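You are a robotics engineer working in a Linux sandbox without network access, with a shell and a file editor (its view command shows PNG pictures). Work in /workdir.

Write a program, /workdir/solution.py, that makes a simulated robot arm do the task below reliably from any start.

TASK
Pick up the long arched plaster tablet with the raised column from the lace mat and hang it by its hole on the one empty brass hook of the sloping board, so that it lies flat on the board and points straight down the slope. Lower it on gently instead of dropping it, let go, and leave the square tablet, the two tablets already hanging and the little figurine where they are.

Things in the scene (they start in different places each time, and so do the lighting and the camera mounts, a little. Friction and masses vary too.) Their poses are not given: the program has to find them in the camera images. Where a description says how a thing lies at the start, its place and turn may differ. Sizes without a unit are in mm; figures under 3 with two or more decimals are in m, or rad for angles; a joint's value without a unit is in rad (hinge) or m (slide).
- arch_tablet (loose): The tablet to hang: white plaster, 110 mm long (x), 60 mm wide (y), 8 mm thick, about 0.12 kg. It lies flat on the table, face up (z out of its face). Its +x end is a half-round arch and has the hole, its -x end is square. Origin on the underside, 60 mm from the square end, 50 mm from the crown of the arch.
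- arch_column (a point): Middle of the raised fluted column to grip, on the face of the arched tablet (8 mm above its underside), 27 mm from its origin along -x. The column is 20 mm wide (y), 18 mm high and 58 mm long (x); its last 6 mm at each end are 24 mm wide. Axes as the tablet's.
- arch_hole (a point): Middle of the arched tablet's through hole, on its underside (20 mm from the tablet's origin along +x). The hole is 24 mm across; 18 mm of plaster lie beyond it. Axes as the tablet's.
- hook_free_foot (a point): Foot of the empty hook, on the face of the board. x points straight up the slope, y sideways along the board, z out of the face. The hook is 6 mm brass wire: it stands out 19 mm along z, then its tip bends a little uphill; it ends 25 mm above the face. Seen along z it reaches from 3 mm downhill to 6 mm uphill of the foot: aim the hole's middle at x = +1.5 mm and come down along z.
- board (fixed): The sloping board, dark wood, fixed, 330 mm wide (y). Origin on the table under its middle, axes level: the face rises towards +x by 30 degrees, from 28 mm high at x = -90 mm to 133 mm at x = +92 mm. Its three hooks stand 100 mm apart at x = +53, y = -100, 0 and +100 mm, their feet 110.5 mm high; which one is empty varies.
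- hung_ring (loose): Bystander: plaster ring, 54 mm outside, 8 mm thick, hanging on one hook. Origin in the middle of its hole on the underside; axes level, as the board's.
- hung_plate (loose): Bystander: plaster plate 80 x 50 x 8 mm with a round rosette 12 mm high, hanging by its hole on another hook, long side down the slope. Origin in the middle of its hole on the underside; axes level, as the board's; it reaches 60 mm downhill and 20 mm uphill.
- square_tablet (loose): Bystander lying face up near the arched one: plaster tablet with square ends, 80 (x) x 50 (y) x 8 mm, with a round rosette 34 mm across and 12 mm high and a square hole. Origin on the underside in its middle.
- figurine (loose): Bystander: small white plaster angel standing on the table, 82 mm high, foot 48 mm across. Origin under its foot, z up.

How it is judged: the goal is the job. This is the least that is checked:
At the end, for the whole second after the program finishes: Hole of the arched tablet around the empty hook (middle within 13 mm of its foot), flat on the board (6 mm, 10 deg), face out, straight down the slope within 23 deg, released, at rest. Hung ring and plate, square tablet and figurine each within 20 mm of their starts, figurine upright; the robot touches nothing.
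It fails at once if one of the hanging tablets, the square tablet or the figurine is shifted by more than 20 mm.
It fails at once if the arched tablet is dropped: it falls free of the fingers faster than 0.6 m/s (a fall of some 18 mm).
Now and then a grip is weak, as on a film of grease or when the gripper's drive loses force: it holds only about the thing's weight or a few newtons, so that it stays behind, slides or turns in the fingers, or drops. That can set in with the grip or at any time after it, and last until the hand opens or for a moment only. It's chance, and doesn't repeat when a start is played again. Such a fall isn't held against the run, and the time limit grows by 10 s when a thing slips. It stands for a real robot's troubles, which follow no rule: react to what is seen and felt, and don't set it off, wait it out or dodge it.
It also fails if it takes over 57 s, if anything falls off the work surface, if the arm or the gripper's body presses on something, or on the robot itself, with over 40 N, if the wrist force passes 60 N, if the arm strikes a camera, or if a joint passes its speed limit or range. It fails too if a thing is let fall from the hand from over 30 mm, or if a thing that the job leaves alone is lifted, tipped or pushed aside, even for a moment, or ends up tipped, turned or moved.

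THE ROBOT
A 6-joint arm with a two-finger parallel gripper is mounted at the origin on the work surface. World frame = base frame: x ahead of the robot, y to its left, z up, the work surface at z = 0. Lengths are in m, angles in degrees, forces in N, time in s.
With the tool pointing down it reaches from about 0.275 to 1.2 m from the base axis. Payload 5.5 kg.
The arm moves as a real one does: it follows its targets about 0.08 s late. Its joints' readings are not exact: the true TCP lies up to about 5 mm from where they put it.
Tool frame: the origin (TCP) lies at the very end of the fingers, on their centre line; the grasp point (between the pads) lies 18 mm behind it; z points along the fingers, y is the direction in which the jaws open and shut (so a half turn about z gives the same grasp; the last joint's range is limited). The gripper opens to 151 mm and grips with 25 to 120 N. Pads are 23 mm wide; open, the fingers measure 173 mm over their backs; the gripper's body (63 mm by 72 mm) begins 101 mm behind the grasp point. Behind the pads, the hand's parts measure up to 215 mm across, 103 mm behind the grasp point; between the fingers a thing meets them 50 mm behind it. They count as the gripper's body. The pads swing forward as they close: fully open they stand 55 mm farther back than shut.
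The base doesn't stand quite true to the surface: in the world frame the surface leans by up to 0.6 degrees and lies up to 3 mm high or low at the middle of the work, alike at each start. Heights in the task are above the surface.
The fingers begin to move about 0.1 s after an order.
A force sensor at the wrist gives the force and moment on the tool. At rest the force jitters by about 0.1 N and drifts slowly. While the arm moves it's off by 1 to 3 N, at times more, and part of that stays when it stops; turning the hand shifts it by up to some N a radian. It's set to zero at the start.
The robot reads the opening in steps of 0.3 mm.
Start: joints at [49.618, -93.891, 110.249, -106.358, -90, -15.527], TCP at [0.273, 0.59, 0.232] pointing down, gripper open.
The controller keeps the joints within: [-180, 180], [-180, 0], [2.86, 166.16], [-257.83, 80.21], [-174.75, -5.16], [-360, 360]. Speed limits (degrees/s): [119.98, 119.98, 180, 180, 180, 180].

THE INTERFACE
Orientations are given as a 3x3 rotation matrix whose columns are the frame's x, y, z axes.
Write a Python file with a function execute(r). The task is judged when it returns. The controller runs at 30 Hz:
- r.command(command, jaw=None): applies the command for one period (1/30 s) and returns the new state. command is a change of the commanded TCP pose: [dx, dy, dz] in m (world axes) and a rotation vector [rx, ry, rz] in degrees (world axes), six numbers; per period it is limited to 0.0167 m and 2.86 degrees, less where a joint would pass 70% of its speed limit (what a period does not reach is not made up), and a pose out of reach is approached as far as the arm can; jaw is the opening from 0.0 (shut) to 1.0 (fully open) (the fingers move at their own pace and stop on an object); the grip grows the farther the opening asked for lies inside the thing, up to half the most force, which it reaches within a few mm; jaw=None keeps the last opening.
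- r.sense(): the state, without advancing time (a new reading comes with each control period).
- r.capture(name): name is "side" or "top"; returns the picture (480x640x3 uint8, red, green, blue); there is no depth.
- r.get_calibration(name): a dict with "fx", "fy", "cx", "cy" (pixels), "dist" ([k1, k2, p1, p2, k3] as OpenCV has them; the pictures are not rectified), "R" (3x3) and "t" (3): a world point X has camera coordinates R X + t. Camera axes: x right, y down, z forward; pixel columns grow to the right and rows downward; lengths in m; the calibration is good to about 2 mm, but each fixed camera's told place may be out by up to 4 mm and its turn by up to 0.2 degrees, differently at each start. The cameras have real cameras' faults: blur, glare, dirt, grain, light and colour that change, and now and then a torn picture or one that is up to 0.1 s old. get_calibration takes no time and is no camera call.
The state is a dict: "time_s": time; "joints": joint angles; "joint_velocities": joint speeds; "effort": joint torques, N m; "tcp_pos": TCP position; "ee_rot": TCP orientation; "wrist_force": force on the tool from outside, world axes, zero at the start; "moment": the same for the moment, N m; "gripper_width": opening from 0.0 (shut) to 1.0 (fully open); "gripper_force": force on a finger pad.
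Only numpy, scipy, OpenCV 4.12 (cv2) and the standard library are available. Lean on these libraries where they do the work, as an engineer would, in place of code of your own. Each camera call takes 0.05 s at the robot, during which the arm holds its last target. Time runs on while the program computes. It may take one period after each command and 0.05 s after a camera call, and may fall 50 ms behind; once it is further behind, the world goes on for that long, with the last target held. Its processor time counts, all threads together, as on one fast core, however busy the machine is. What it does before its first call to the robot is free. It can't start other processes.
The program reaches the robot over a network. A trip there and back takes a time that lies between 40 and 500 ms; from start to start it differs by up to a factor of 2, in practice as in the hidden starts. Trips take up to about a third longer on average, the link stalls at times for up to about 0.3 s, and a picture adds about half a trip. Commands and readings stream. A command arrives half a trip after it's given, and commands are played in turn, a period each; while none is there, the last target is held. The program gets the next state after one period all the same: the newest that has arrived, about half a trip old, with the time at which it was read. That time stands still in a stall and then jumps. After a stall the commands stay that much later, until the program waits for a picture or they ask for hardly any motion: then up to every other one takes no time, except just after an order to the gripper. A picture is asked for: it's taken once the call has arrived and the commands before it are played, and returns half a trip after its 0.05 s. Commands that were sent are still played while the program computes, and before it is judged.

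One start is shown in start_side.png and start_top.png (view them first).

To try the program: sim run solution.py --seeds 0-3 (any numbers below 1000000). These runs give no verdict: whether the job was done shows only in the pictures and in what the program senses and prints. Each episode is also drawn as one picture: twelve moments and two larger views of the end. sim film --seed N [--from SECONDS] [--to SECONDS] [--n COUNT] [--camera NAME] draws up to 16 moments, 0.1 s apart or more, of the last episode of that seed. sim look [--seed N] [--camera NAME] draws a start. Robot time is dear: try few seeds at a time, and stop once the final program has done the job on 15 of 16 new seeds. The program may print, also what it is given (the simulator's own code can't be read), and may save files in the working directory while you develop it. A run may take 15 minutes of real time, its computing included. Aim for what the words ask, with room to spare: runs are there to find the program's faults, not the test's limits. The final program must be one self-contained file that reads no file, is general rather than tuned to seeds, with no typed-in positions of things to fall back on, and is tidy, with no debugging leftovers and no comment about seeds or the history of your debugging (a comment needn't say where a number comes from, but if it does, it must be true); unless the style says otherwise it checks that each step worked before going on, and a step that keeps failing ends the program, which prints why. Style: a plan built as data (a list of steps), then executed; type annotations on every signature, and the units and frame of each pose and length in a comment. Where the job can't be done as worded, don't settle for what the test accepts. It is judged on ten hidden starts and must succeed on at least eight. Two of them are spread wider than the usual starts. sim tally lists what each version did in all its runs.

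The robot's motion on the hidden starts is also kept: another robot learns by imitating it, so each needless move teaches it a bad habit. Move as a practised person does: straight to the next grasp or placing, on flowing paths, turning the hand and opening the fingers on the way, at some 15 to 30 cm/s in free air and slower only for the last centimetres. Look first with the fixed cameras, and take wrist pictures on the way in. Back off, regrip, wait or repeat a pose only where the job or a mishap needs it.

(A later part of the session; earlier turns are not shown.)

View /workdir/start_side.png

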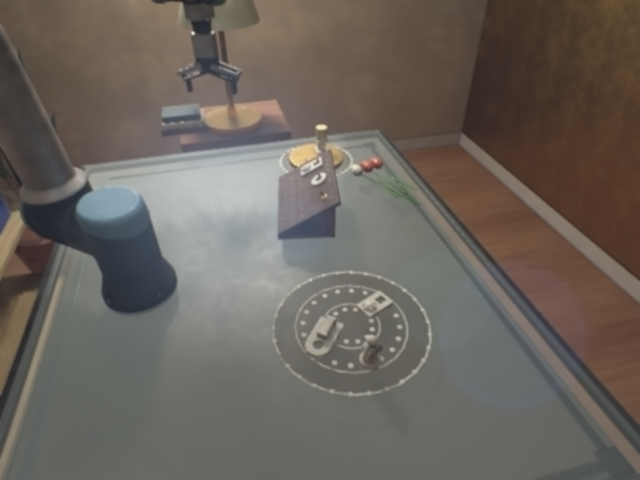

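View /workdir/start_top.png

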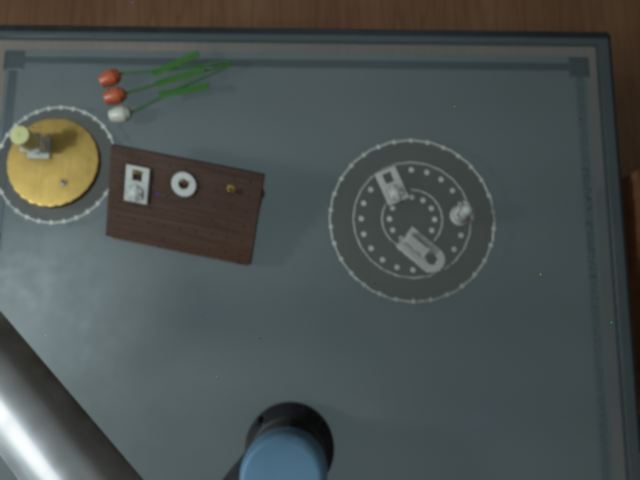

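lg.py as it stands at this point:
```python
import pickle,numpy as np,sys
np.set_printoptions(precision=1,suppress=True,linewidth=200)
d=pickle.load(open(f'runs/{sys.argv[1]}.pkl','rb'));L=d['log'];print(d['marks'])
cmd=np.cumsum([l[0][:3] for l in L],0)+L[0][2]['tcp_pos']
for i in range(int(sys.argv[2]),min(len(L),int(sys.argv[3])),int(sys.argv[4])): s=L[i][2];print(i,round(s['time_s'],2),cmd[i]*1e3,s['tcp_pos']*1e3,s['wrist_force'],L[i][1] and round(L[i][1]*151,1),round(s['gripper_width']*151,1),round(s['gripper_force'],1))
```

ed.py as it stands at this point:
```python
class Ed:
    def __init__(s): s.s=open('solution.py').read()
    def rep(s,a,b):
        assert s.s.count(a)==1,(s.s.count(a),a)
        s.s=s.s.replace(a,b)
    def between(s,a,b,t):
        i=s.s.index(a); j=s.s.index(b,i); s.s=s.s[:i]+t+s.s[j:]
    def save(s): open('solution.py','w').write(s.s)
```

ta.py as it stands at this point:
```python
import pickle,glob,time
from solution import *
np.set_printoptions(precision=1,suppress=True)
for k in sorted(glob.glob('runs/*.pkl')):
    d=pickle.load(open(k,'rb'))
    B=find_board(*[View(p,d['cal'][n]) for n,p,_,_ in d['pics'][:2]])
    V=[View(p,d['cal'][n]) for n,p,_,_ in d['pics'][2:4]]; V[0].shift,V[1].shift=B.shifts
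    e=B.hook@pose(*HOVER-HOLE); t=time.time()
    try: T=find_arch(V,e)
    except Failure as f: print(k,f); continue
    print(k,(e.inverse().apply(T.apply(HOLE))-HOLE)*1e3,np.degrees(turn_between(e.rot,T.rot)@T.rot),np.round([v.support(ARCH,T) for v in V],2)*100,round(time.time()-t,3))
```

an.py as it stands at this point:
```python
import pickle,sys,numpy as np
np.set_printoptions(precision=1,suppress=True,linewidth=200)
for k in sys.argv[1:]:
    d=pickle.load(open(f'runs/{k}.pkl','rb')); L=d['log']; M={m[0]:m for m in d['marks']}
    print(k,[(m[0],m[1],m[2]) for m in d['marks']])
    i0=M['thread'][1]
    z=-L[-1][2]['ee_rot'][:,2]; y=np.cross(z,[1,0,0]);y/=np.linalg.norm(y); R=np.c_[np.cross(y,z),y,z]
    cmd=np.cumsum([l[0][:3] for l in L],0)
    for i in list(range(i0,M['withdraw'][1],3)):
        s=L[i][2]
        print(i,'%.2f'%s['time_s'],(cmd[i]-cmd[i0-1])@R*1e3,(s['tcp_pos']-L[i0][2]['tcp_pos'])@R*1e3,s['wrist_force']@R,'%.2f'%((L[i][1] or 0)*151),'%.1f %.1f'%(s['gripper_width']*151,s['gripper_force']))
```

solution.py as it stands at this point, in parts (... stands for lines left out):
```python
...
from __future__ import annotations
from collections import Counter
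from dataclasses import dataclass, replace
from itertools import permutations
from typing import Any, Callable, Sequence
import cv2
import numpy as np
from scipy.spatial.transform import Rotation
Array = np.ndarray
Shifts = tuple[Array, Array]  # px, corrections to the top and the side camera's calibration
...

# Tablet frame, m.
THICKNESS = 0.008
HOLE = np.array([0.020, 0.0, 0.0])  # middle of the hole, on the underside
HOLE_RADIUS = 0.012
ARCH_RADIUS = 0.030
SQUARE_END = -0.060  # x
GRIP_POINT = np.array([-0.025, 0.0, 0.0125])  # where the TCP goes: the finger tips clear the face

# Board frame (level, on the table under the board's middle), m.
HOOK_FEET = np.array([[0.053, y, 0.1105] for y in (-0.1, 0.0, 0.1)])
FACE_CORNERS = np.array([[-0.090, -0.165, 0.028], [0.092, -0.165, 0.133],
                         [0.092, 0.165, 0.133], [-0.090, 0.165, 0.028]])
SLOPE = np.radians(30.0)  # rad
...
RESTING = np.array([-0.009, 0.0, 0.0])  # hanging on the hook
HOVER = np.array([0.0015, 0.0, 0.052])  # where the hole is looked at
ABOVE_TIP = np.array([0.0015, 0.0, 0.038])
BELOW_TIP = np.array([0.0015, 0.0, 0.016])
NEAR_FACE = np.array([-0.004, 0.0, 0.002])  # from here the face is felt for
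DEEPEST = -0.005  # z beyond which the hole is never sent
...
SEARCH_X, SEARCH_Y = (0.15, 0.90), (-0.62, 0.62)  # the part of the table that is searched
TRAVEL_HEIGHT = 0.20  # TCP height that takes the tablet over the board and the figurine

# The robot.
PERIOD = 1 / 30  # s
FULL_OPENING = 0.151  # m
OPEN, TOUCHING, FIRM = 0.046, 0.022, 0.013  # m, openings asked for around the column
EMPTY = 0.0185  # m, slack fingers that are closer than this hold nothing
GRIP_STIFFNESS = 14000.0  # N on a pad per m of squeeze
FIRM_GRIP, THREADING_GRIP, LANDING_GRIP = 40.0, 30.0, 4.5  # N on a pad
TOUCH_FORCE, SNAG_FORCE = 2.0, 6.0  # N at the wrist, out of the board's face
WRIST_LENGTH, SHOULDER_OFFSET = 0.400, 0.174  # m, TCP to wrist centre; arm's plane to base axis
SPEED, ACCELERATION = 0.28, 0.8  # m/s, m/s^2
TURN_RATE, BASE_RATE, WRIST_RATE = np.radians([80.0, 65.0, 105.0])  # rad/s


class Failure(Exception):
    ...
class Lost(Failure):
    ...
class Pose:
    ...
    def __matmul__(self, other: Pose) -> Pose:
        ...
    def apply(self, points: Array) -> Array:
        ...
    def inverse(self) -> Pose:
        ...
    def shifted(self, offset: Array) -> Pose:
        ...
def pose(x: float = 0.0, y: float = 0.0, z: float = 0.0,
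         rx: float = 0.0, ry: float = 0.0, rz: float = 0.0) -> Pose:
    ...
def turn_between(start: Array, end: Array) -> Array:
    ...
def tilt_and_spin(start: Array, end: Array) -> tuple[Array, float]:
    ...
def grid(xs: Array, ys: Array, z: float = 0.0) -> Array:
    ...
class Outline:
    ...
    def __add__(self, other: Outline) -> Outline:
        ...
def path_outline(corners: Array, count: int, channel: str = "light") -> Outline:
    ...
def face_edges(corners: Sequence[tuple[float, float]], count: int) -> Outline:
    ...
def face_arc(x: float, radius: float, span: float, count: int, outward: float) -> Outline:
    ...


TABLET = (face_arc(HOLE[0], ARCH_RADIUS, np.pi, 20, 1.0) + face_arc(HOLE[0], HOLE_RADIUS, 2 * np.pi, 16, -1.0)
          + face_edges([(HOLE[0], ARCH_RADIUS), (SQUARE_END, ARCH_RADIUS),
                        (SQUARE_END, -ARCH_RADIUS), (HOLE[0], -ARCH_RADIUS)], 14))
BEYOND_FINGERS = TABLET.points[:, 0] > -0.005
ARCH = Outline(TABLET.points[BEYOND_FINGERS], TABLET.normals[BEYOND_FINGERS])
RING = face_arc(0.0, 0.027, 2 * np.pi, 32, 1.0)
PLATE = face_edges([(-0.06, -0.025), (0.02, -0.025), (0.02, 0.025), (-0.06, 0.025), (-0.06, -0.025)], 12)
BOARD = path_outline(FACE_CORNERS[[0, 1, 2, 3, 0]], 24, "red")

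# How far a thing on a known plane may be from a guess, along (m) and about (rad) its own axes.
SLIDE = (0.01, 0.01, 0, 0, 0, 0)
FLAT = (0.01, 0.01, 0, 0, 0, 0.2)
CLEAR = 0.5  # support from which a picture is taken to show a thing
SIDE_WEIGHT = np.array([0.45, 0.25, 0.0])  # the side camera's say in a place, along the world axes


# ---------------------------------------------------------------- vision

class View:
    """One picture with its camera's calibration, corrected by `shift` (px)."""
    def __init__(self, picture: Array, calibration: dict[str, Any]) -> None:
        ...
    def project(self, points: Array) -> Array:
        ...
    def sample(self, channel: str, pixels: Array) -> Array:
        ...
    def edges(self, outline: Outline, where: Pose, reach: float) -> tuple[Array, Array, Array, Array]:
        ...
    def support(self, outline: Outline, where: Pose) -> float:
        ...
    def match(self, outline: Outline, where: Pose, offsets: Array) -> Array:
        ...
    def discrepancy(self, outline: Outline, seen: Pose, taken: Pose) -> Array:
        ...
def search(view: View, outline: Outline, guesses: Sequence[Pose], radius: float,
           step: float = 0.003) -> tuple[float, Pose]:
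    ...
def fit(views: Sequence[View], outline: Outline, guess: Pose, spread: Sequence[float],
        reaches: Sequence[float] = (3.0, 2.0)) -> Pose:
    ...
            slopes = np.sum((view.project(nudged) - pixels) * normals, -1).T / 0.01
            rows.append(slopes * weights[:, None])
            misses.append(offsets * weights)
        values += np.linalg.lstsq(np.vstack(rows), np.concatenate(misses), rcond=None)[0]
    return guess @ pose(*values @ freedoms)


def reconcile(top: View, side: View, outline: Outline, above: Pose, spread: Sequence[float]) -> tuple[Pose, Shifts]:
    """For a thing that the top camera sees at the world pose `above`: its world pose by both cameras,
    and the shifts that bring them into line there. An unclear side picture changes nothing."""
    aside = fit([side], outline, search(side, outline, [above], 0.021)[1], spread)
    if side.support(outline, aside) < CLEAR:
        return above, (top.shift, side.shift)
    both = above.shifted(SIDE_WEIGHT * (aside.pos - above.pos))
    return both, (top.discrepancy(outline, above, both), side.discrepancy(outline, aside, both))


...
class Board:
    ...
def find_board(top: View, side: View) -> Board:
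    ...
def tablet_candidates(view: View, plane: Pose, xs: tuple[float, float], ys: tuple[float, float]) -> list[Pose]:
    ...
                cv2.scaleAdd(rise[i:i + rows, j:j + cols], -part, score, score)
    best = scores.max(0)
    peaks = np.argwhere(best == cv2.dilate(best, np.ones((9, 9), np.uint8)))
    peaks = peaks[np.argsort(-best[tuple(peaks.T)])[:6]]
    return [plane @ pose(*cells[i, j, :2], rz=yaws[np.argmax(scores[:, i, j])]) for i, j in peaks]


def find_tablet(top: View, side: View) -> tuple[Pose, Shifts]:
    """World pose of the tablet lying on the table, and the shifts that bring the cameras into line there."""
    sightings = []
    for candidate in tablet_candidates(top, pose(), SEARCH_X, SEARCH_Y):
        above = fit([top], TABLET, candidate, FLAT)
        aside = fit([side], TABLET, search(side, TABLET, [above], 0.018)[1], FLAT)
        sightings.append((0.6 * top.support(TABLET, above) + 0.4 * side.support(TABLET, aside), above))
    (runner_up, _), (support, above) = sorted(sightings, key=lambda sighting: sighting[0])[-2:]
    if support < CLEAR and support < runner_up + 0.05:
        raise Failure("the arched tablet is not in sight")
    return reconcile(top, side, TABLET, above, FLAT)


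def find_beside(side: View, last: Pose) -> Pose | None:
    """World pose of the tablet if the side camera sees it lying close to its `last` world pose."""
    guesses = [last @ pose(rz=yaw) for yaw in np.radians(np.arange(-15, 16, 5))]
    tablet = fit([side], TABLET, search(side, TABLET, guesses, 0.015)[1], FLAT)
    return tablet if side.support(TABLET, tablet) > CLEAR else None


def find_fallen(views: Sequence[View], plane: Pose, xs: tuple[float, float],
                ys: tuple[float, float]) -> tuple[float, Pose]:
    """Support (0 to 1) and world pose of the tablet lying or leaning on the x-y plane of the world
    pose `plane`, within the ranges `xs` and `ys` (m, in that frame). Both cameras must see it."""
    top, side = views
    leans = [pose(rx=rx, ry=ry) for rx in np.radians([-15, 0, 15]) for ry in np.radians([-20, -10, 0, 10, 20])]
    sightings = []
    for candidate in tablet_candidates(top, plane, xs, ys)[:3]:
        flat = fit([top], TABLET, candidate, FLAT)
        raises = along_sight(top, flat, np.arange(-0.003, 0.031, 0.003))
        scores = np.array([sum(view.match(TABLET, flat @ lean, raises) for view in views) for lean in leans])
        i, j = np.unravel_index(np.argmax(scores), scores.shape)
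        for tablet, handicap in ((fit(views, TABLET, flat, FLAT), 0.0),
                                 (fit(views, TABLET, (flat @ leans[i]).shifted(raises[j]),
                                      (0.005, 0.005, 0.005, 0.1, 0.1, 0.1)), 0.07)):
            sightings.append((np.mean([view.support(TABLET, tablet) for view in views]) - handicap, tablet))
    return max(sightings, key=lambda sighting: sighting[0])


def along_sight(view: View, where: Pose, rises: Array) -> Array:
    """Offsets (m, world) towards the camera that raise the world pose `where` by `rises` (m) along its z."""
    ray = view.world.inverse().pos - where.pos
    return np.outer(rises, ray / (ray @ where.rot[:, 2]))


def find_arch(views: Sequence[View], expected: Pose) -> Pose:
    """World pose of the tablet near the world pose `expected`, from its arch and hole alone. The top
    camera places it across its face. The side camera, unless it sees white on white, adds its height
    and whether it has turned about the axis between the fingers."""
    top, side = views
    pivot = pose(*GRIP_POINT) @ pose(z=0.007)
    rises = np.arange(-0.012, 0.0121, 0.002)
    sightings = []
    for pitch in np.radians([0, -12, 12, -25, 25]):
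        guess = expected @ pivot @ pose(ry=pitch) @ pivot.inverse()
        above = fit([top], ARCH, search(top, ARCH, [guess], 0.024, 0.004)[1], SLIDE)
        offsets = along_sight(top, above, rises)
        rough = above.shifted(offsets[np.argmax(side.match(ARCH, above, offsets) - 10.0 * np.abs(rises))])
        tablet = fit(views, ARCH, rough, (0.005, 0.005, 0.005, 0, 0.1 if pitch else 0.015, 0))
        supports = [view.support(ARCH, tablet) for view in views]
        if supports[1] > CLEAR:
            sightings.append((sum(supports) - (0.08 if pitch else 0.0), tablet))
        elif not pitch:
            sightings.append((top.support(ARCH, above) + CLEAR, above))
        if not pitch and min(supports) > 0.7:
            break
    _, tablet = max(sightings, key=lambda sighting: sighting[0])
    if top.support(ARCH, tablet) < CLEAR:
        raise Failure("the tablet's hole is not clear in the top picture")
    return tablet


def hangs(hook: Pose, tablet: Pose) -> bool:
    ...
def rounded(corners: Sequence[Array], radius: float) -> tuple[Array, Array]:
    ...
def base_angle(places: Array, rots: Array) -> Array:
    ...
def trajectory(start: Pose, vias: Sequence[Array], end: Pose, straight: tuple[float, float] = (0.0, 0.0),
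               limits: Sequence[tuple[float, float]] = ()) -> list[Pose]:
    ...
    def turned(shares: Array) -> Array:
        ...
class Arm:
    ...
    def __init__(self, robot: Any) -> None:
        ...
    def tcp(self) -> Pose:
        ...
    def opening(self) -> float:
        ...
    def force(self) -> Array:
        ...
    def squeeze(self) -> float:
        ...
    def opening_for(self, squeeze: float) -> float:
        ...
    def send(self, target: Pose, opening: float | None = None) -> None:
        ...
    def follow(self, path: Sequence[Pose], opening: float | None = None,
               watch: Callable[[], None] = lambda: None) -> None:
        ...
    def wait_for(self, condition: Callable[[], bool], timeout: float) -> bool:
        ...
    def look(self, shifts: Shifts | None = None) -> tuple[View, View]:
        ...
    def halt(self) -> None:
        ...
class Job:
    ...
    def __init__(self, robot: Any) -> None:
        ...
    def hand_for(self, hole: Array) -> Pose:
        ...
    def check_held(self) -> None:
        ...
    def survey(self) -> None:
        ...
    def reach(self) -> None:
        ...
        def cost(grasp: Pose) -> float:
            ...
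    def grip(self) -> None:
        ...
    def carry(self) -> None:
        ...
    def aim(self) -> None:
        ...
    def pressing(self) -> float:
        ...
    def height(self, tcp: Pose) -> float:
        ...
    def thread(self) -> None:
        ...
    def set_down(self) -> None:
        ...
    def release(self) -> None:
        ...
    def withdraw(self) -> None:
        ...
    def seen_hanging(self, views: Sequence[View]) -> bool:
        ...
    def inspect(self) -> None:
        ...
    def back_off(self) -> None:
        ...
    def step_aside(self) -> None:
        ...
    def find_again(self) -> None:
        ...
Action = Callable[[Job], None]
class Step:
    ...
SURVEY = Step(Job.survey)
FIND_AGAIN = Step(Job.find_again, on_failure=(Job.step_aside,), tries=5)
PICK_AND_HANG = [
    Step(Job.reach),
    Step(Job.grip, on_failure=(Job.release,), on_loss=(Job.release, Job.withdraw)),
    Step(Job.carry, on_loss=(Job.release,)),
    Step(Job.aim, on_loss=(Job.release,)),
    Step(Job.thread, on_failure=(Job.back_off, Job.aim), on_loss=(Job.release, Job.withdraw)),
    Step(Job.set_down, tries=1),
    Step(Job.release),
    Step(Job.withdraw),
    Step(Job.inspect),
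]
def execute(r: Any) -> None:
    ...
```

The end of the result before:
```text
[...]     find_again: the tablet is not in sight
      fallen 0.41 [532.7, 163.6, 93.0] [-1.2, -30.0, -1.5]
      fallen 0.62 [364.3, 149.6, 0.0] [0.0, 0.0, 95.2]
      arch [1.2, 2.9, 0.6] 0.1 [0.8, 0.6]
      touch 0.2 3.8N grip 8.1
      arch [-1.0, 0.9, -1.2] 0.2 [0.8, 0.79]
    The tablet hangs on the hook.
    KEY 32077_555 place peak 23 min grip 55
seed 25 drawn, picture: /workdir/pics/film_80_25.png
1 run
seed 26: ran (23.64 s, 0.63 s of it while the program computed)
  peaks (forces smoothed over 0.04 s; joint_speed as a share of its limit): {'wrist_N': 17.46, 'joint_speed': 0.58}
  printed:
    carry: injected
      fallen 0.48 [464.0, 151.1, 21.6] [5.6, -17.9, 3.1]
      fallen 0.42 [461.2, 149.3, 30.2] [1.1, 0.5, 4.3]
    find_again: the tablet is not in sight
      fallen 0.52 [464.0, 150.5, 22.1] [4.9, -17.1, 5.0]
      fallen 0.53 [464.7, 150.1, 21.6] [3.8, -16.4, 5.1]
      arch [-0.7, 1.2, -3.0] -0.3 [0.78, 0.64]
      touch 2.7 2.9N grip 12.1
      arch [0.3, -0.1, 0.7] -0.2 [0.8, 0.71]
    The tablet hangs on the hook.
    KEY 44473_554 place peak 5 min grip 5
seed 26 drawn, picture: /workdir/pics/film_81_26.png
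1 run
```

```bash
cd /workdir; python3 lg.py 30688_124 100 130 1; sim film --seed 24 --from 4.4 --to 5.1 --n 4; python3 - <<'E'
import pickle
from solution import *
d=pickle.load(open('runs/30688_124.pkl','rb'));V=[View(p,d['cal'][n]) for n,p,_,_ in d['pics'][:2]]
T,sh=find_tablet(*V);print(T,sh); R=[]
for v,s,(n,p,_,_) in zip(V,sh,d['pics']):
    v.shift=s; c=v.project(T.pos).astype(int);Z=6
    im=cv2.resize(p[c[1]-70:c[1]+70,c[0]-70:c[0]+70],None,fx=Z,fy=Z,interpolation=cv2.INTER_CUBIC)
    for q in (v.project(T.apply(TABLET.points))-c+70.5)*Z: cv2.circle(im,tuple(q.astype(int)),2,(0,200,0),-1)
    R.append(im); print(v.support(TABLET,T))
cv2.imwrite('pics/h.png',np.hstack(R)[:,:,::-1])
E
```

View /workdir/pics/film_79_24.png

View /workdir/pics/h.png

```text
[('survey', 0, 0.0), ('reach', 0, 0.8833), ('grip', 122, 4.925)]
100 4.26 [ 391.2 -222.3  101.5] [ 389.2 -206.4  175.5] [ 0.1 -0.7  1.7] 46.0 45.9 0.0
101 4.27 [ 391.2 -222.3   92.2] [ 389.4 -207.8  173.7] [ 0.2 -1.   1.7] 46.0 45.9 0.0
102 4.29 [ 391.2 -222.3   82.9] [ 389.9 -211.5  167.9] [-0.5 -1.5  0.8] 46.0 45.9 0.0
103 4.34 [ 391.2 -222.3   73.8] [ 390.7 -217.1  155.3] [-0.8 -1.   0.5] 46.0 45.9 0.0
104 4.39 [ 391.2 -222.3   65.4] [ 391.1 -220.4  141.8] [-0.8 -0.5  0.2] 46.0 45.9 0.0
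105 4.42 [ 391.2 -222.3   57.8] [ 391.2 -221.4  134.9] [-0.  -1.  -0.1] 46.0 45.9 0.0
106 4.45 [ 391.2 -222.3   51.1] [ 391.3 -222.1  125.6] [ 0.7 -0.3 -0.1] 46.0 45.9 0.0
107 4.49 [ 391.2 -222.3   45.4] [ 391.3 -222.5  113.9] [0.4 0.3 0.1] 46.0 45.9 0.0
108 4.52 [ 391.2 -222.3   40.5] [ 391.3 -222.6  106.9] [0.3 0.  0.6] 46.0 45.9 0.0
109 4.55 [ 391.2 -222.3   36.5] [ 391.3 -222.6   97.6] [-0.3  0.2  0.7] 46.0 45.9 0.0
110 4.59 [ 391.2 -222.3   33.5] [ 391.3 -222.6   86. ] [-0.7  0.2 -0.1] 46.0 45.9 0.0
111 4.62 [ 391.2 -222.3   30.8] [ 391.3 -222.5   79.2] [-0.9  0.7 -0.4] 46.0 45.9 0.0
112 4.66 [ 391.2 -222.3   28.5] [ 391.2 -222.4   68.4] [-1.5  0.7 -0.8] 46.0 45.9 0.0
113 4.69 [ 391.2 -222.3   26.2] [ 391.1 -222.3   60.6] [-0.1  1.  -1.6] 46.0 45.9 0.0
114 4.72 [ 391.2 -222.3   23.9] [ 391.  -222.2   53.6] [-0.4  0.7 -1.3] 46.0 45.9 0.0
115 4.75 [ 391.2 -222.3   21.5] [ 391.  -222.1   49. ] [-0.4  0.  -1.3] 46.0 45.9 0.0
116 4.78 [ 391.2 -222.3   19.2] [ 390.9 -222.    43.6] [-0.3  0.3 -1.1] 46.0 45.9 0.0
117 4.82 [ 391.2 -222.3   17.2] [ 390.9 -222.    39.1] [-0.3  0.1 -1.7] 46.0 45.9 0.0
118 4.84 [ 391.2 -222.3   16. ] [ 390.9 -222.    36.2] [-0.  -0.  -0.8] 46.0 45.9 0.0
119 4.88 [ 391.2 -222.3   14.8] [ 391.  -222.1   33.2] [-0.3  0.4 -0.9] 46.0 45.9 0.0
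120 4.89 [ 391.2 -222.3   13.7] [ 391.  -222.1   31.8] [-0.4  0.6 -1. ] 46.0 45.9 0.0
121 4.92 [ 391.2 -222.3   12.5] [ 391.  -222.1   29.2] [-0.   0.  -0.1] 46.0 45.9 0.0
122 4.96 [ 391.2 -222.3   12.5] [ 391.1 -222.2   26.8] [0.2 0.2 0.3] 22.0 45.9 0.0
123 5.0 [ 391.2 -222.3   12.5] [ 391.1 -222.3   23.9] [0.4 0.1 0.5] 22.0 45.9 0.0
picture: /workdir/pics/part_1_24.png
Pose(rot=array([[-0.66320631,  0.74843663,  0.        ],
       [-0.74843663, -0.66320631,  0.        ],
       [ 0.        ,  0.        ,  1.        ]]), pos=array([ 0.37460479, -0.24105086,  0.        ])) (array([0., 0.]), array([0., 0.]))
0.5054020850344151
0.14352978374813793
```

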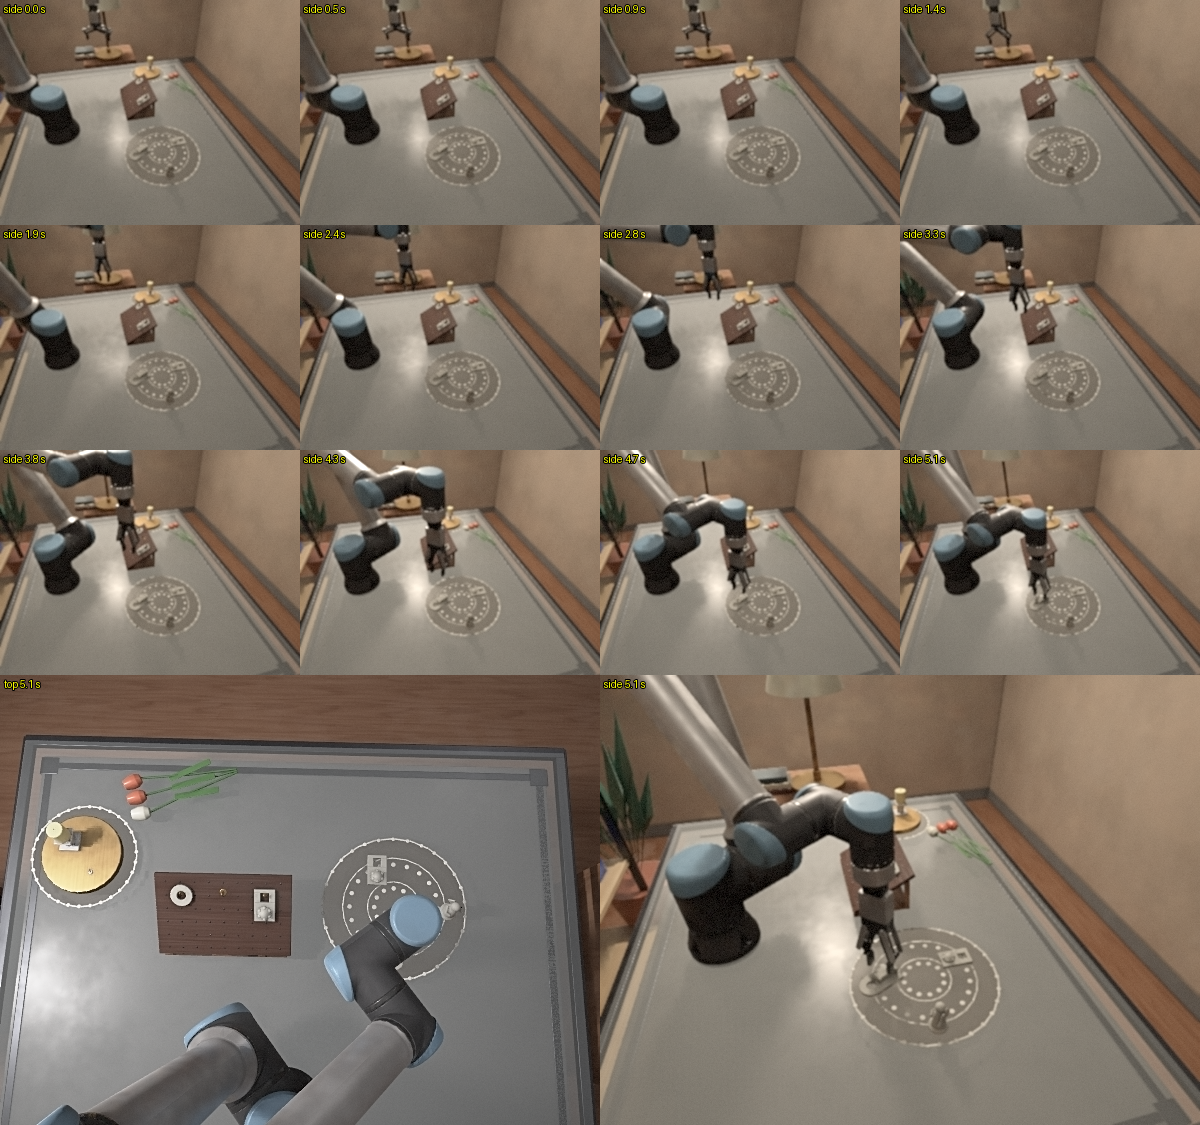

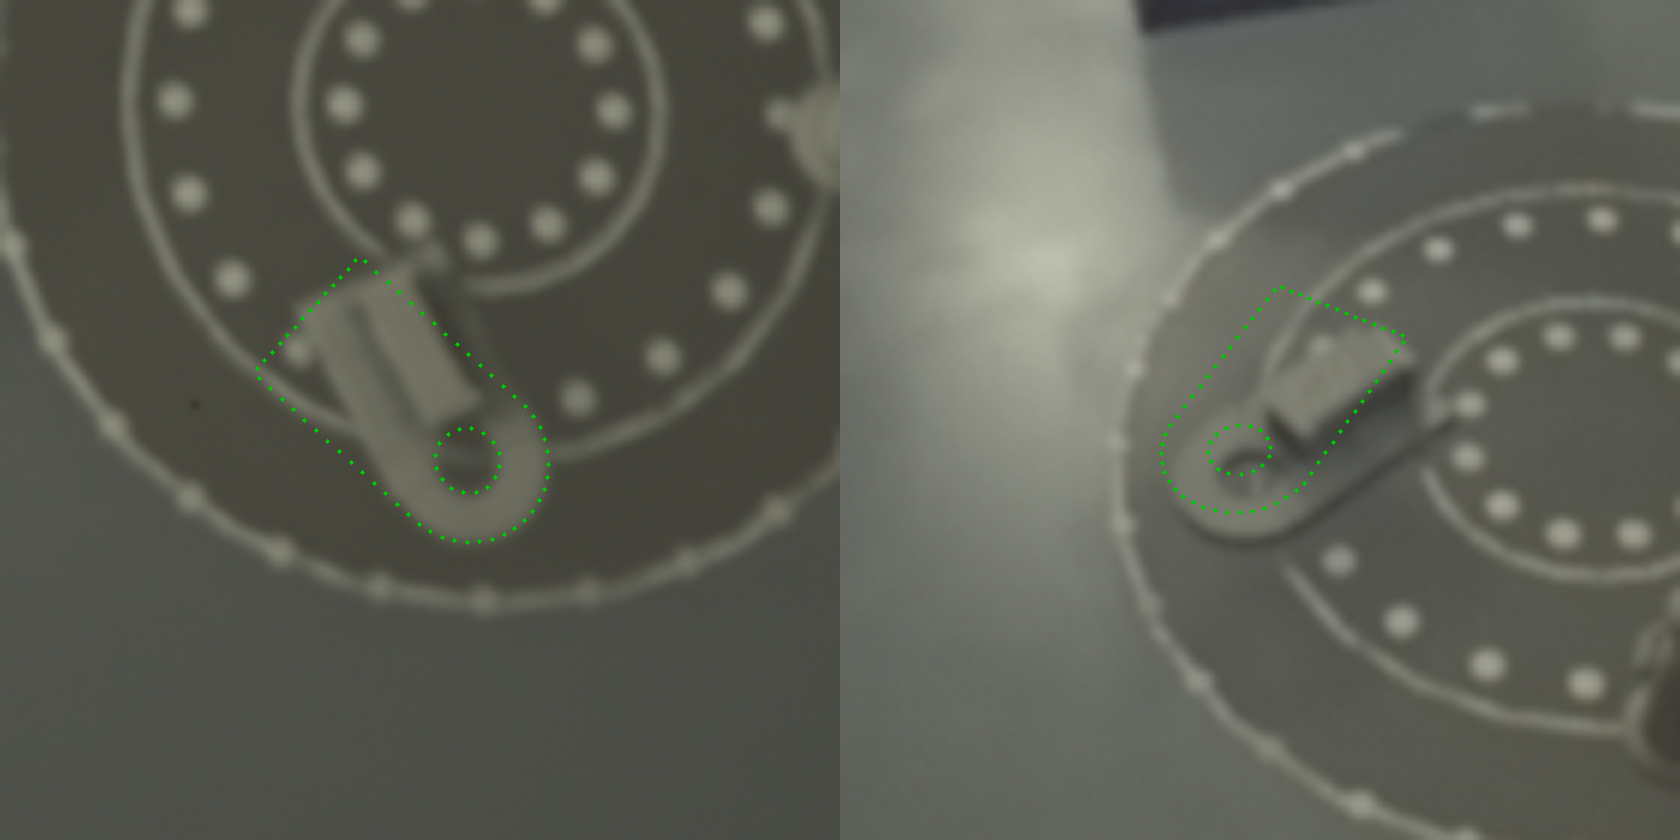

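```bash
cd /workdir; python3 - <<'E'
from ed import Ed
e=Ed()
e.rep('''RING = face_arc''','''COLUMN = path_outline(COLUMN_CORNERS[[0, 1]], 12) + path_outline(COLUMN_CORNERS[[2, 3]], 12)  # its long top edges
RING = face_arc''')
e.rep('''GRIP_POINT =''','''COLUMN_CORNERS = np.array([[-0.052, -0.010, 0.026], [-0.002, -0.010, 0.026],
                           [-0.002, 0.010, 0.026], [-0.052, 0.010, 0.026]])
GRIP_POINT =''')
e.between("def find_tablet(","def find_beside",'''def sighting(top: View, side: View, guess: Pose, spread: Sequence[float]) -> tuple[float, Pose]:
    """Both cameras' support (0 to 1) for the tablet near the world pose `guess`, and where the top one sees it."""
    above = fit([top], TABLET, guess, spread)
    aside = fit([side], TABLET, search(side, TABLET, [above], 0.018)[1], SLIDE)
    whole = TABLET + COLUMN
    return (top.support(whole, above) + side.support(whole, aside)) / 2, above


def turned_about_hole(tablet: Pose) -> list[Pose]:
    """World poses with the same arch and hole. These hide little of a wrong turn, and in a shadow
    the column's edge can pass for the tablet's."""
    return [tablet @ pose(*HOLE, rz=turn) @ pose(*-HOLE) for turn in np.radians(np.arange(-32, 33, 8))]


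def find_tablet(top: View, side: View) -> tuple[Pose, Shifts]:
    """World pose of the tablet lying on the table, and the shifts that bring the cameras into line there."""
    _, rough = strongest([sighting(top, side, guess, FLAT)
                          for guess in tablet_candidates(top, pose(), SEARCH_X, SEARCH_Y)])
    support, above = strongest([sighting(top, side, guess, TURNED) for guess in turned_about_hole(rough)])
    if support < FAINT:
        raise Failure("the arched tablet is not in sight")
    return reconcile(top, side, TABLET, above, FLAT)


''')
e.rep('''def reconcile(''','''def strongest(sightings: Sequence[tuple[float, Pose]]) -> tuple[float, Pose]:
    """The pair of support and world pose with the most support."""
    return max(sightings, key=lambda pair: pair[0])


def reconcile(''')
e.rep("    return max(sightings, key=lambda sighting: sighting[0])\n","    return strongest(sightings)\n")
e.rep("_, tablet = max(sightings, key=lambda sighting: sighting[0])","_, tablet = strongest(sightings)")
e.rep('''CLEAR = 0.5  # support from which a picture is taken to show a thing
''','''TURNED = (0.01, 0.01, 0, 0, 0, 0.1)
CLEAR, FAINT = 0.5, 0.42  # support from which one picture, or two together, are taken to show a thing
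''')
e.save()
E
cat > ty.py <<'E'
import pickle,glob,time
import solution as S
from solution import *
seen=set();out=[]
yaw=lambda p:np.degrees(np.arctan2(p.rot[1,0],p.rot[0,0]))
for k in sorted(glob.glob('sv/*.pkl'))+sorted(glob.glob('runs/*.pkl')):
    d=pickle.load(open(k,'rb'))
    if d['cal']['top']['t'][0] in seen: continue
    seen.add(d['cal']['top']['t'][0])
    V=[View(p,d['cal'][n]) for n,p,_,_ in d['pics'][:2]]; t=time.time()
    A=[sighting(*V,g,FLAT) for g in tablet_candidates(V[0],pose(),SEARCH_X,SEARCH_Y)]; s0,r=strongest(A)
    B=[sighting(*V,g,TURNED) for g in turned_about_hole(r)]; s,T=strongest(B)
    dy=lambda p:abs((yaw(p)-yaw(T)+180)%360-180)
    other=max(a for a,p in A if np.linalg.norm(p.pos-T.pos)>.04)
    out.append((s-max(a for a,p in B if dy(p)>6),s,s0-other,other,dy(r),time.time()-t,k))
for o in sorted(out)[:10]+sorted(out,key=lambda o:o[1])[:5]+sorted(out,key=lambda o:o[2])[:5]+sorted(out,key=lambda o:-o[4])[:4]: print(np.round(o[:6],2),o[6])
print(len(out),max(o[3] for o in out))
E
python3 ty.py; python3 an.py 32077_555 | tail -14
```

```text
[0.16 0.63 0.17 0.45 0.02 0.26] runs/51900_303.pkl
[0.2  0.64 0.31 0.33 0.03 0.29] sv/211128.pkl
[0.21 0.64 0.31 0.34 0.01 0.26] runs/507_251.pkl
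[ 0.21  0.58  0.03  0.32 20.28  0.26] runs/30688_124.pkl
[0.22 0.56 0.21 0.35 0.18 0.26] runs/28883_280.pkl
[0.22 0.68 0.38 0.29 0.01 0.29] sv/173343.pkl
[0.22 0.71 0.37 0.34 0.15 0.29] sv/589092.pkl
[0.23 0.67 0.32 0.35 0.12 0.3 ] runs/34602.pkl
[0.23 0.62 0.3  0.32 0.04 0.3 ] sv/373547.pkl
[0.23 0.66 0.33 0.33 0.06 0.21] runs/56006_329.pkl
[0.22 0.56 0.21 0.35 0.18 0.26] runs/28883_280.pkl
[ 0.21  0.58  0.03  0.32 20.28  0.26] runs/30688_124.pkl
[0.3  0.59 0.21 0.38 0.01 0.26] sv/329505.pkl
[0.26 0.59 0.24 0.34 0.06 0.26] sv/360614.pkl
[0.27 0.6  0.27 0.33 0.24 0.18] sv/474306.pkl
[ 0.21  0.58  0.03  0.32 20.28  0.26] runs/30688_124.pkl
[0.16 0.63 0.17 0.45 0.02 0.26] runs/51900_303.pkl
[0.29 0.68 0.18 0.5  0.06 0.23] runs/42917_335.pkl
[0.22 0.56 0.21 0.35 0.18 0.26] runs/28883_280.pkl
[0.3  0.59 0.21 0.38 0.01 0.26] sv/329505.pkl
[ 0.21  0.58  0.03  0.32 20.28  0.26] runs/30688_124.pkl
[0.26 0.65 0.22 0.43 0.37 0.2 ] runs/56657_339.pkl
[0.25 0.63 0.24 0.38 0.29 0.31] sv/155478.pkl
[0.31 0.72 0.34 0.38 0.29 0.25] runs/2888.pkl
63 0.4973709174517657
495 19.38 [ -3.2  -2.7 -41.2] [ -1.5  -2.8 -31. ] [-0.6  0.2 -0.5] 19.43 17.4 33.2
498 19.48 [ -4.5  -2.6 -44.9] [ -1.9  -2.8 -34.9] [-0.6 -0.  -0.3] 19.43 17.4 33.2
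501 19.57 [ -5.8  -2.5 -48.1] [ -2.6  -2.7 -38.8] [-0.5  0.2 -0.4] 19.43 18.2 26.3
504 19.68 [ -6.3  -2.5 -49.5] [ -3.8  -2.6 -43. ] [-0.5  0.3 -0.1] 19.43 19.5 7.8
507 19.77 [ -6.8  -2.5 -50.6] [ -5.1  -2.6 -46.3] [-0.6  0.6 -1. ] 19.43 19.5 7.7
510 19.87 [ -6.8  -2.5 -51. ] [ -6.   -2.6 -48.4] [-0.7  0.6 -0.7] 0.00 19.5 7.7
513 19.98 [ -6.8  -2.5 -51.6] [ -6.6  -2.5 -50. ] [-0.6  0.2 -0.7] 0.00 19.5 7.7
516 20.07 [ -6.8  -2.5 -52.2] [ -6.8  -2.5 -50.7] [-0.3  0.4 -0.7] 0.00 19.5 7.7
519 20.18 [ -6.8  -2.5 -52.8] [ -6.8  -2.5 -51.2] [-0.6  0.2 -0.5] 0.00 19.5 7.7
522 20.27 [ -6.8  -2.5 -53.4] [ -6.8  -2.5 -51.8] [-0.5  0.2 -0.8] 0.00 19.5 7.7
525 20.38 [ -6.8  -2.5 -54. ] [ -6.7  -2.4 -52.4] [-1.   1.   3.2] 0.00 19.5 8.1
528 20.47 [ -6.8  -2.5 -54. ] [ -6.6  -2.3 -52.9] [-1.3  1.8  5.7] 0.00 19.5 8.4
531 20.58 [ -6.8  -2.5 -54. ] [ -6.4  -2.2 -53.4] [-5.6 -0.4 21. ] 0.00 19.5 10.2
534 20.68 [ -6.8  -2.5 -54. ] [ -6.3  -2.2 -53.6] [ 0.3 -0.1  0.4] 0.00 21.0 0.0
```

```bash
cd /workdir; python3 - <<'E'
from ed import Ed
e=Ed()
e.between("def sighting(","def along_sight",'''def likeness(view: View, tablet: Pose) -> float:
    """A picture's support (0 to 1) for the tablet at a world pose. What sets it apart from the other
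    plaster pieces counts most: the column, the arch and the round hole."""
    return view.support(TABLET + COLUMN + ARCH, tablet)


def turned_about_hole(tablet: Pose, degrees: Sequence[float]) -> list[Pose]:
    """World poses with the same arch and hole. A fit can stick at one of these when a long edge
    lies in shadow and the column's edge passes for it."""
    return [tablet @ pose(*HOLE, rz=turn) @ pose(*-HOLE) for turn in np.radians(degrees)]


def find_tablet(top: View, side: View) -> tuple[Pose, Shifts]:
    """World pose of the tablet lying on the table, and the shifts that bring the cameras into line there."""
    def sighting(guess: Pose) -> tuple[float, Pose]:
        above = fit([top], TABLET, guess, FLAT)
        aside = fit([side], TABLET, search(side, TABLET, [above], 0.018)[1], SLIDE)
        return (likeness(top, above) + likeness(side, aside)) / 2, above

    sightings = []
    for candidate in tablet_candidates(top, pose(), SEARCH_X, SEARCH_Y):
        sightings += [sighting(guess) for guess in turned_about_hole(candidate, range(-27, 28, 9))]
        if strongest(sightings)[0] > CERTAIN:
            break
    support, above = strongest(sightings)
    if support < FAINT:
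        raise Failure("the arched tablet is not in sight")
    return reconcile(top, side, TABLET, above, FLAT)


def find_beside(side: View, last: Pose) -> Pose | None:
    """World pose of the tablet if the side camera sees it lying close to its `last` world pose."""
    guesses = [last @ pose(rz=yaw) for yaw in np.radians(np.arange(-15, 16, 5))]
    tablet = fit([side], TABLET, search(side, TABLET + COLUMN, guesses, 0.015)[1], FLAT)
    return tablet if likeness(side, tablet) > CLEAR else None


def find_fallen(views: Sequence[View], plane: Pose, xs: tuple[float, float],
                ys: tuple[float, float]) -> tuple[float, Pose]:
    """Support (0 to 1) and world pose of the tablet lying or leaning on the x-y plane of the world
    pose `plane`, within the ranges `xs` and `ys` (m, in that frame). Both cameras must see it."""
    top = views[0]
    leans = [pose(rx=rx, ry=ry) for rx in np.radians([-15, 0, 15]) for ry in np.radians([-20, -10, 0, 10, 20])]
    lying, leaning = [], []
    for candidate in tablet_candidates(top, plane, xs, ys)[:4]:
        lying += [fit(views, TABLET, guess, FLAT) for guess in turned_about_hole(candidate, range(-18, 19, 9))]
        flat = fit([top], TABLET, candidate, FLAT)
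        raises = along_sight(top, flat, np.arange(-0.003, 0.031, 0.003))
        scores = np.array([sum(view.match(TABLET, flat @ lean, raises) for view in views) for lean in leans])
        i, j = np.unravel_index(np.argmax(scores), scores.shape)
        leaning.append(fit(views, TABLET, (flat @ leans[i]).shifted(raises[j]), (0.005, 0.005, 0.005, 0.1, 0.1, 0.1)))
    flat_best, leaning_best = (strongest([(np.mean([likeness(view, tablet) for view in views]), tablet)
                                          for tablet in tablets]) for tablets in (lying, leaning))
    return leaning_best if leaning_best[0] > flat_best[0] + 0.06 else flat_best


''')
e.rep('''TURNED = (0.01, 0.01, 0, 0, 0, 0.1)
CLEAR, FAINT = 0.5, 0.42  # support from which one picture, or two together, are taken to show a thing
''','''
FAINT, CLEAR, CERTAIN = 0.42, 0.5, 0.58  # grades of a picture's support (0 to 1) for a thing
''')
e.rep("40.0, 30.0, 4.5","40.0, 30.0, 3.0")
e.save()
E
cat > ty.py <<'E'
import pickle,glob,time
import solution as S
from solution import *
np.set_printoptions(precision=2,suppress=True,linewidth=200)
seen=set();out=[];S.CERTAIN=9
yaw=lambda p:np.degrees(np.arctan2(p.rot[1,0],p.rot[0,0]))
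st=S.strongest; last=[]
def spy(x): last[:]=x; return st(x)
S.strongest=spy
for k in sorted(glob.glob('sv/*.pkl'))+sorted(glob.glob('runs/*.pkl')):
    d=pickle.load(open(k,'rb'))
    if d['cal']['top']['t'][0] in seen: continue
    seen.add(d['cal']['top']['t'][0])
    V=[View(p,d['cal'][n]) for n,p,_,_ in d['pics'][:2]]
    T,sh=find_tablet(*V); A=list(last); s,T0=st(A)
    bad=max(a for a,p in A if np.linalg.norm(p.pos-T0.pos)>.008 or abs((yaw(p)-yaw(T0)+180)%360-180)>6)
    V[0].shift,V[1].shift=sh; b=find_beside(V[1],T@pose(.004,.004,rz=.08))
    f,F=find_fallen(V,pose(),SEARCH_X,SEARCH_Y)
    B=find_board(*V); V[0].shift,V[1].shift=B.shifts; fb,_=find_fallen(V,B.base@pose(*HOOK_FEET[1],ry=-SLOPE),(-.22,.06),(-.18,.18))
    out.append((s,bad,s-bad,-1 if b is None else np.linalg.norm(b.pos-T.pos)*1e3,f,np.linalg.norm(F.pos-T.pos)*1e3,np.degrees(np.linalg.norm(turn_between(F.rot,T.rot))),fb))
print('true, best wrong, margin, beside err, fallen, err mm, err deg, false on board');print(np.percentile(out,[0,5,50,95,100],axis=0))
for k in('54246_407','32077_555','44473_554'):
    d=pickle.load(open(f'runs/{k}.pkl','rb'));V=[View(p,d['cal'][n]) for n,p,_,_ in d['pics'][:2]]
    T,sh=find_tablet(*V);V[0].shift,V[1].shift=sh;B=find_board(*V)
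    for i in(2,4):
        V=[View(p,d['cal'][n]) for n,p,_,_ in d['pics'][i:i+2]];V[0].shift,V[1].shift=B.shifts
        a=find_fallen(V,B.base@pose(*HOOK_FEET[1],ry=-SLOPE),(-.22,.06),(-.18,.18));V[0].shift,V[1].shift=sh;b=find_fallen(V,pose(),SEARCH_X,SEARCH_Y)
        print(k,i,*[(round(s,2),p.pos*1e3,np.degrees(turn_between(np.eye(3),p.rot))) for s,p in(a,b)],find_beside(V[1],T) is not None)
E
python3 ty.py
```

```text
true, best wrong, margin, beside err, fallen, err mm, err deg, false on board
[[0.54 0.39 0.1  0.01 0.54 0.01 0.   0.38]
 [0.6  0.41 0.16 0.02 0.6  0.02 0.02 0.39]
 [0.69 0.47 0.21 0.1  0.69 0.06 0.12 0.42]
 [0.72 0.52 0.25 0.33 0.72 0.17 0.51 0.45]
 [0.75 0.52 0.26 0.65 0.75 0.28 0.84 0.48]]
54246_407 2 (np.float64(0.34), array([545.18, 182.66, 102.22]), array([-18.89, -19.1 , -12.71])) (np.float64(0.41), array([ 435.04, -237.65,    0.  ]), array([ 0.  ,  0.  , 58.71])) True
54246_407 4 (np.float64(0.31), array([566.84, 286.12,  96.06]), array([ -1.39, -30.03, -12.31])) (np.float64(0.47), array([591.33, 180.25,   0.59]), array([-30.39,  -5.74,  73.76])) True
32077_555 2 (np.float64(0.42), array([559.5 ,  87.77, 110.8 ]), array([  27.98,  -21.33, -108.47])) (np.float64(0.36), array([594.13,  83.3 ,   0.  ]), array([  -0.  ,   -0.  , -157.01])) False
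32077_555 4 (np.float64(0.44), array([550.79,  89.13, 105.74]), array([ 21.06, -25.3 , -83.46])) (np.float64(0.63), array([364.33, 149.63,   0.  ]), array([ 0.  ,  0.  , 95.15])) False
44473_554 2 (np.float64(0.6), array([464.04, 151.09,  21.53]), array([  5.46, -17.87,   2.99])) (np.float64(0.51), array([461.19, 149.25,  30.12]), array([1.  , 0.37, 4.13])) False
44473_554 4 (np.float64(0.63), array([463.98, 150.47,  22.1 ]), array([  5.  , -17.01,   5.06])) (np.float64(0.63), array([464.75, 150.14,  21.6 ]), array([  3.67, -16.41,   4.98])) False
```

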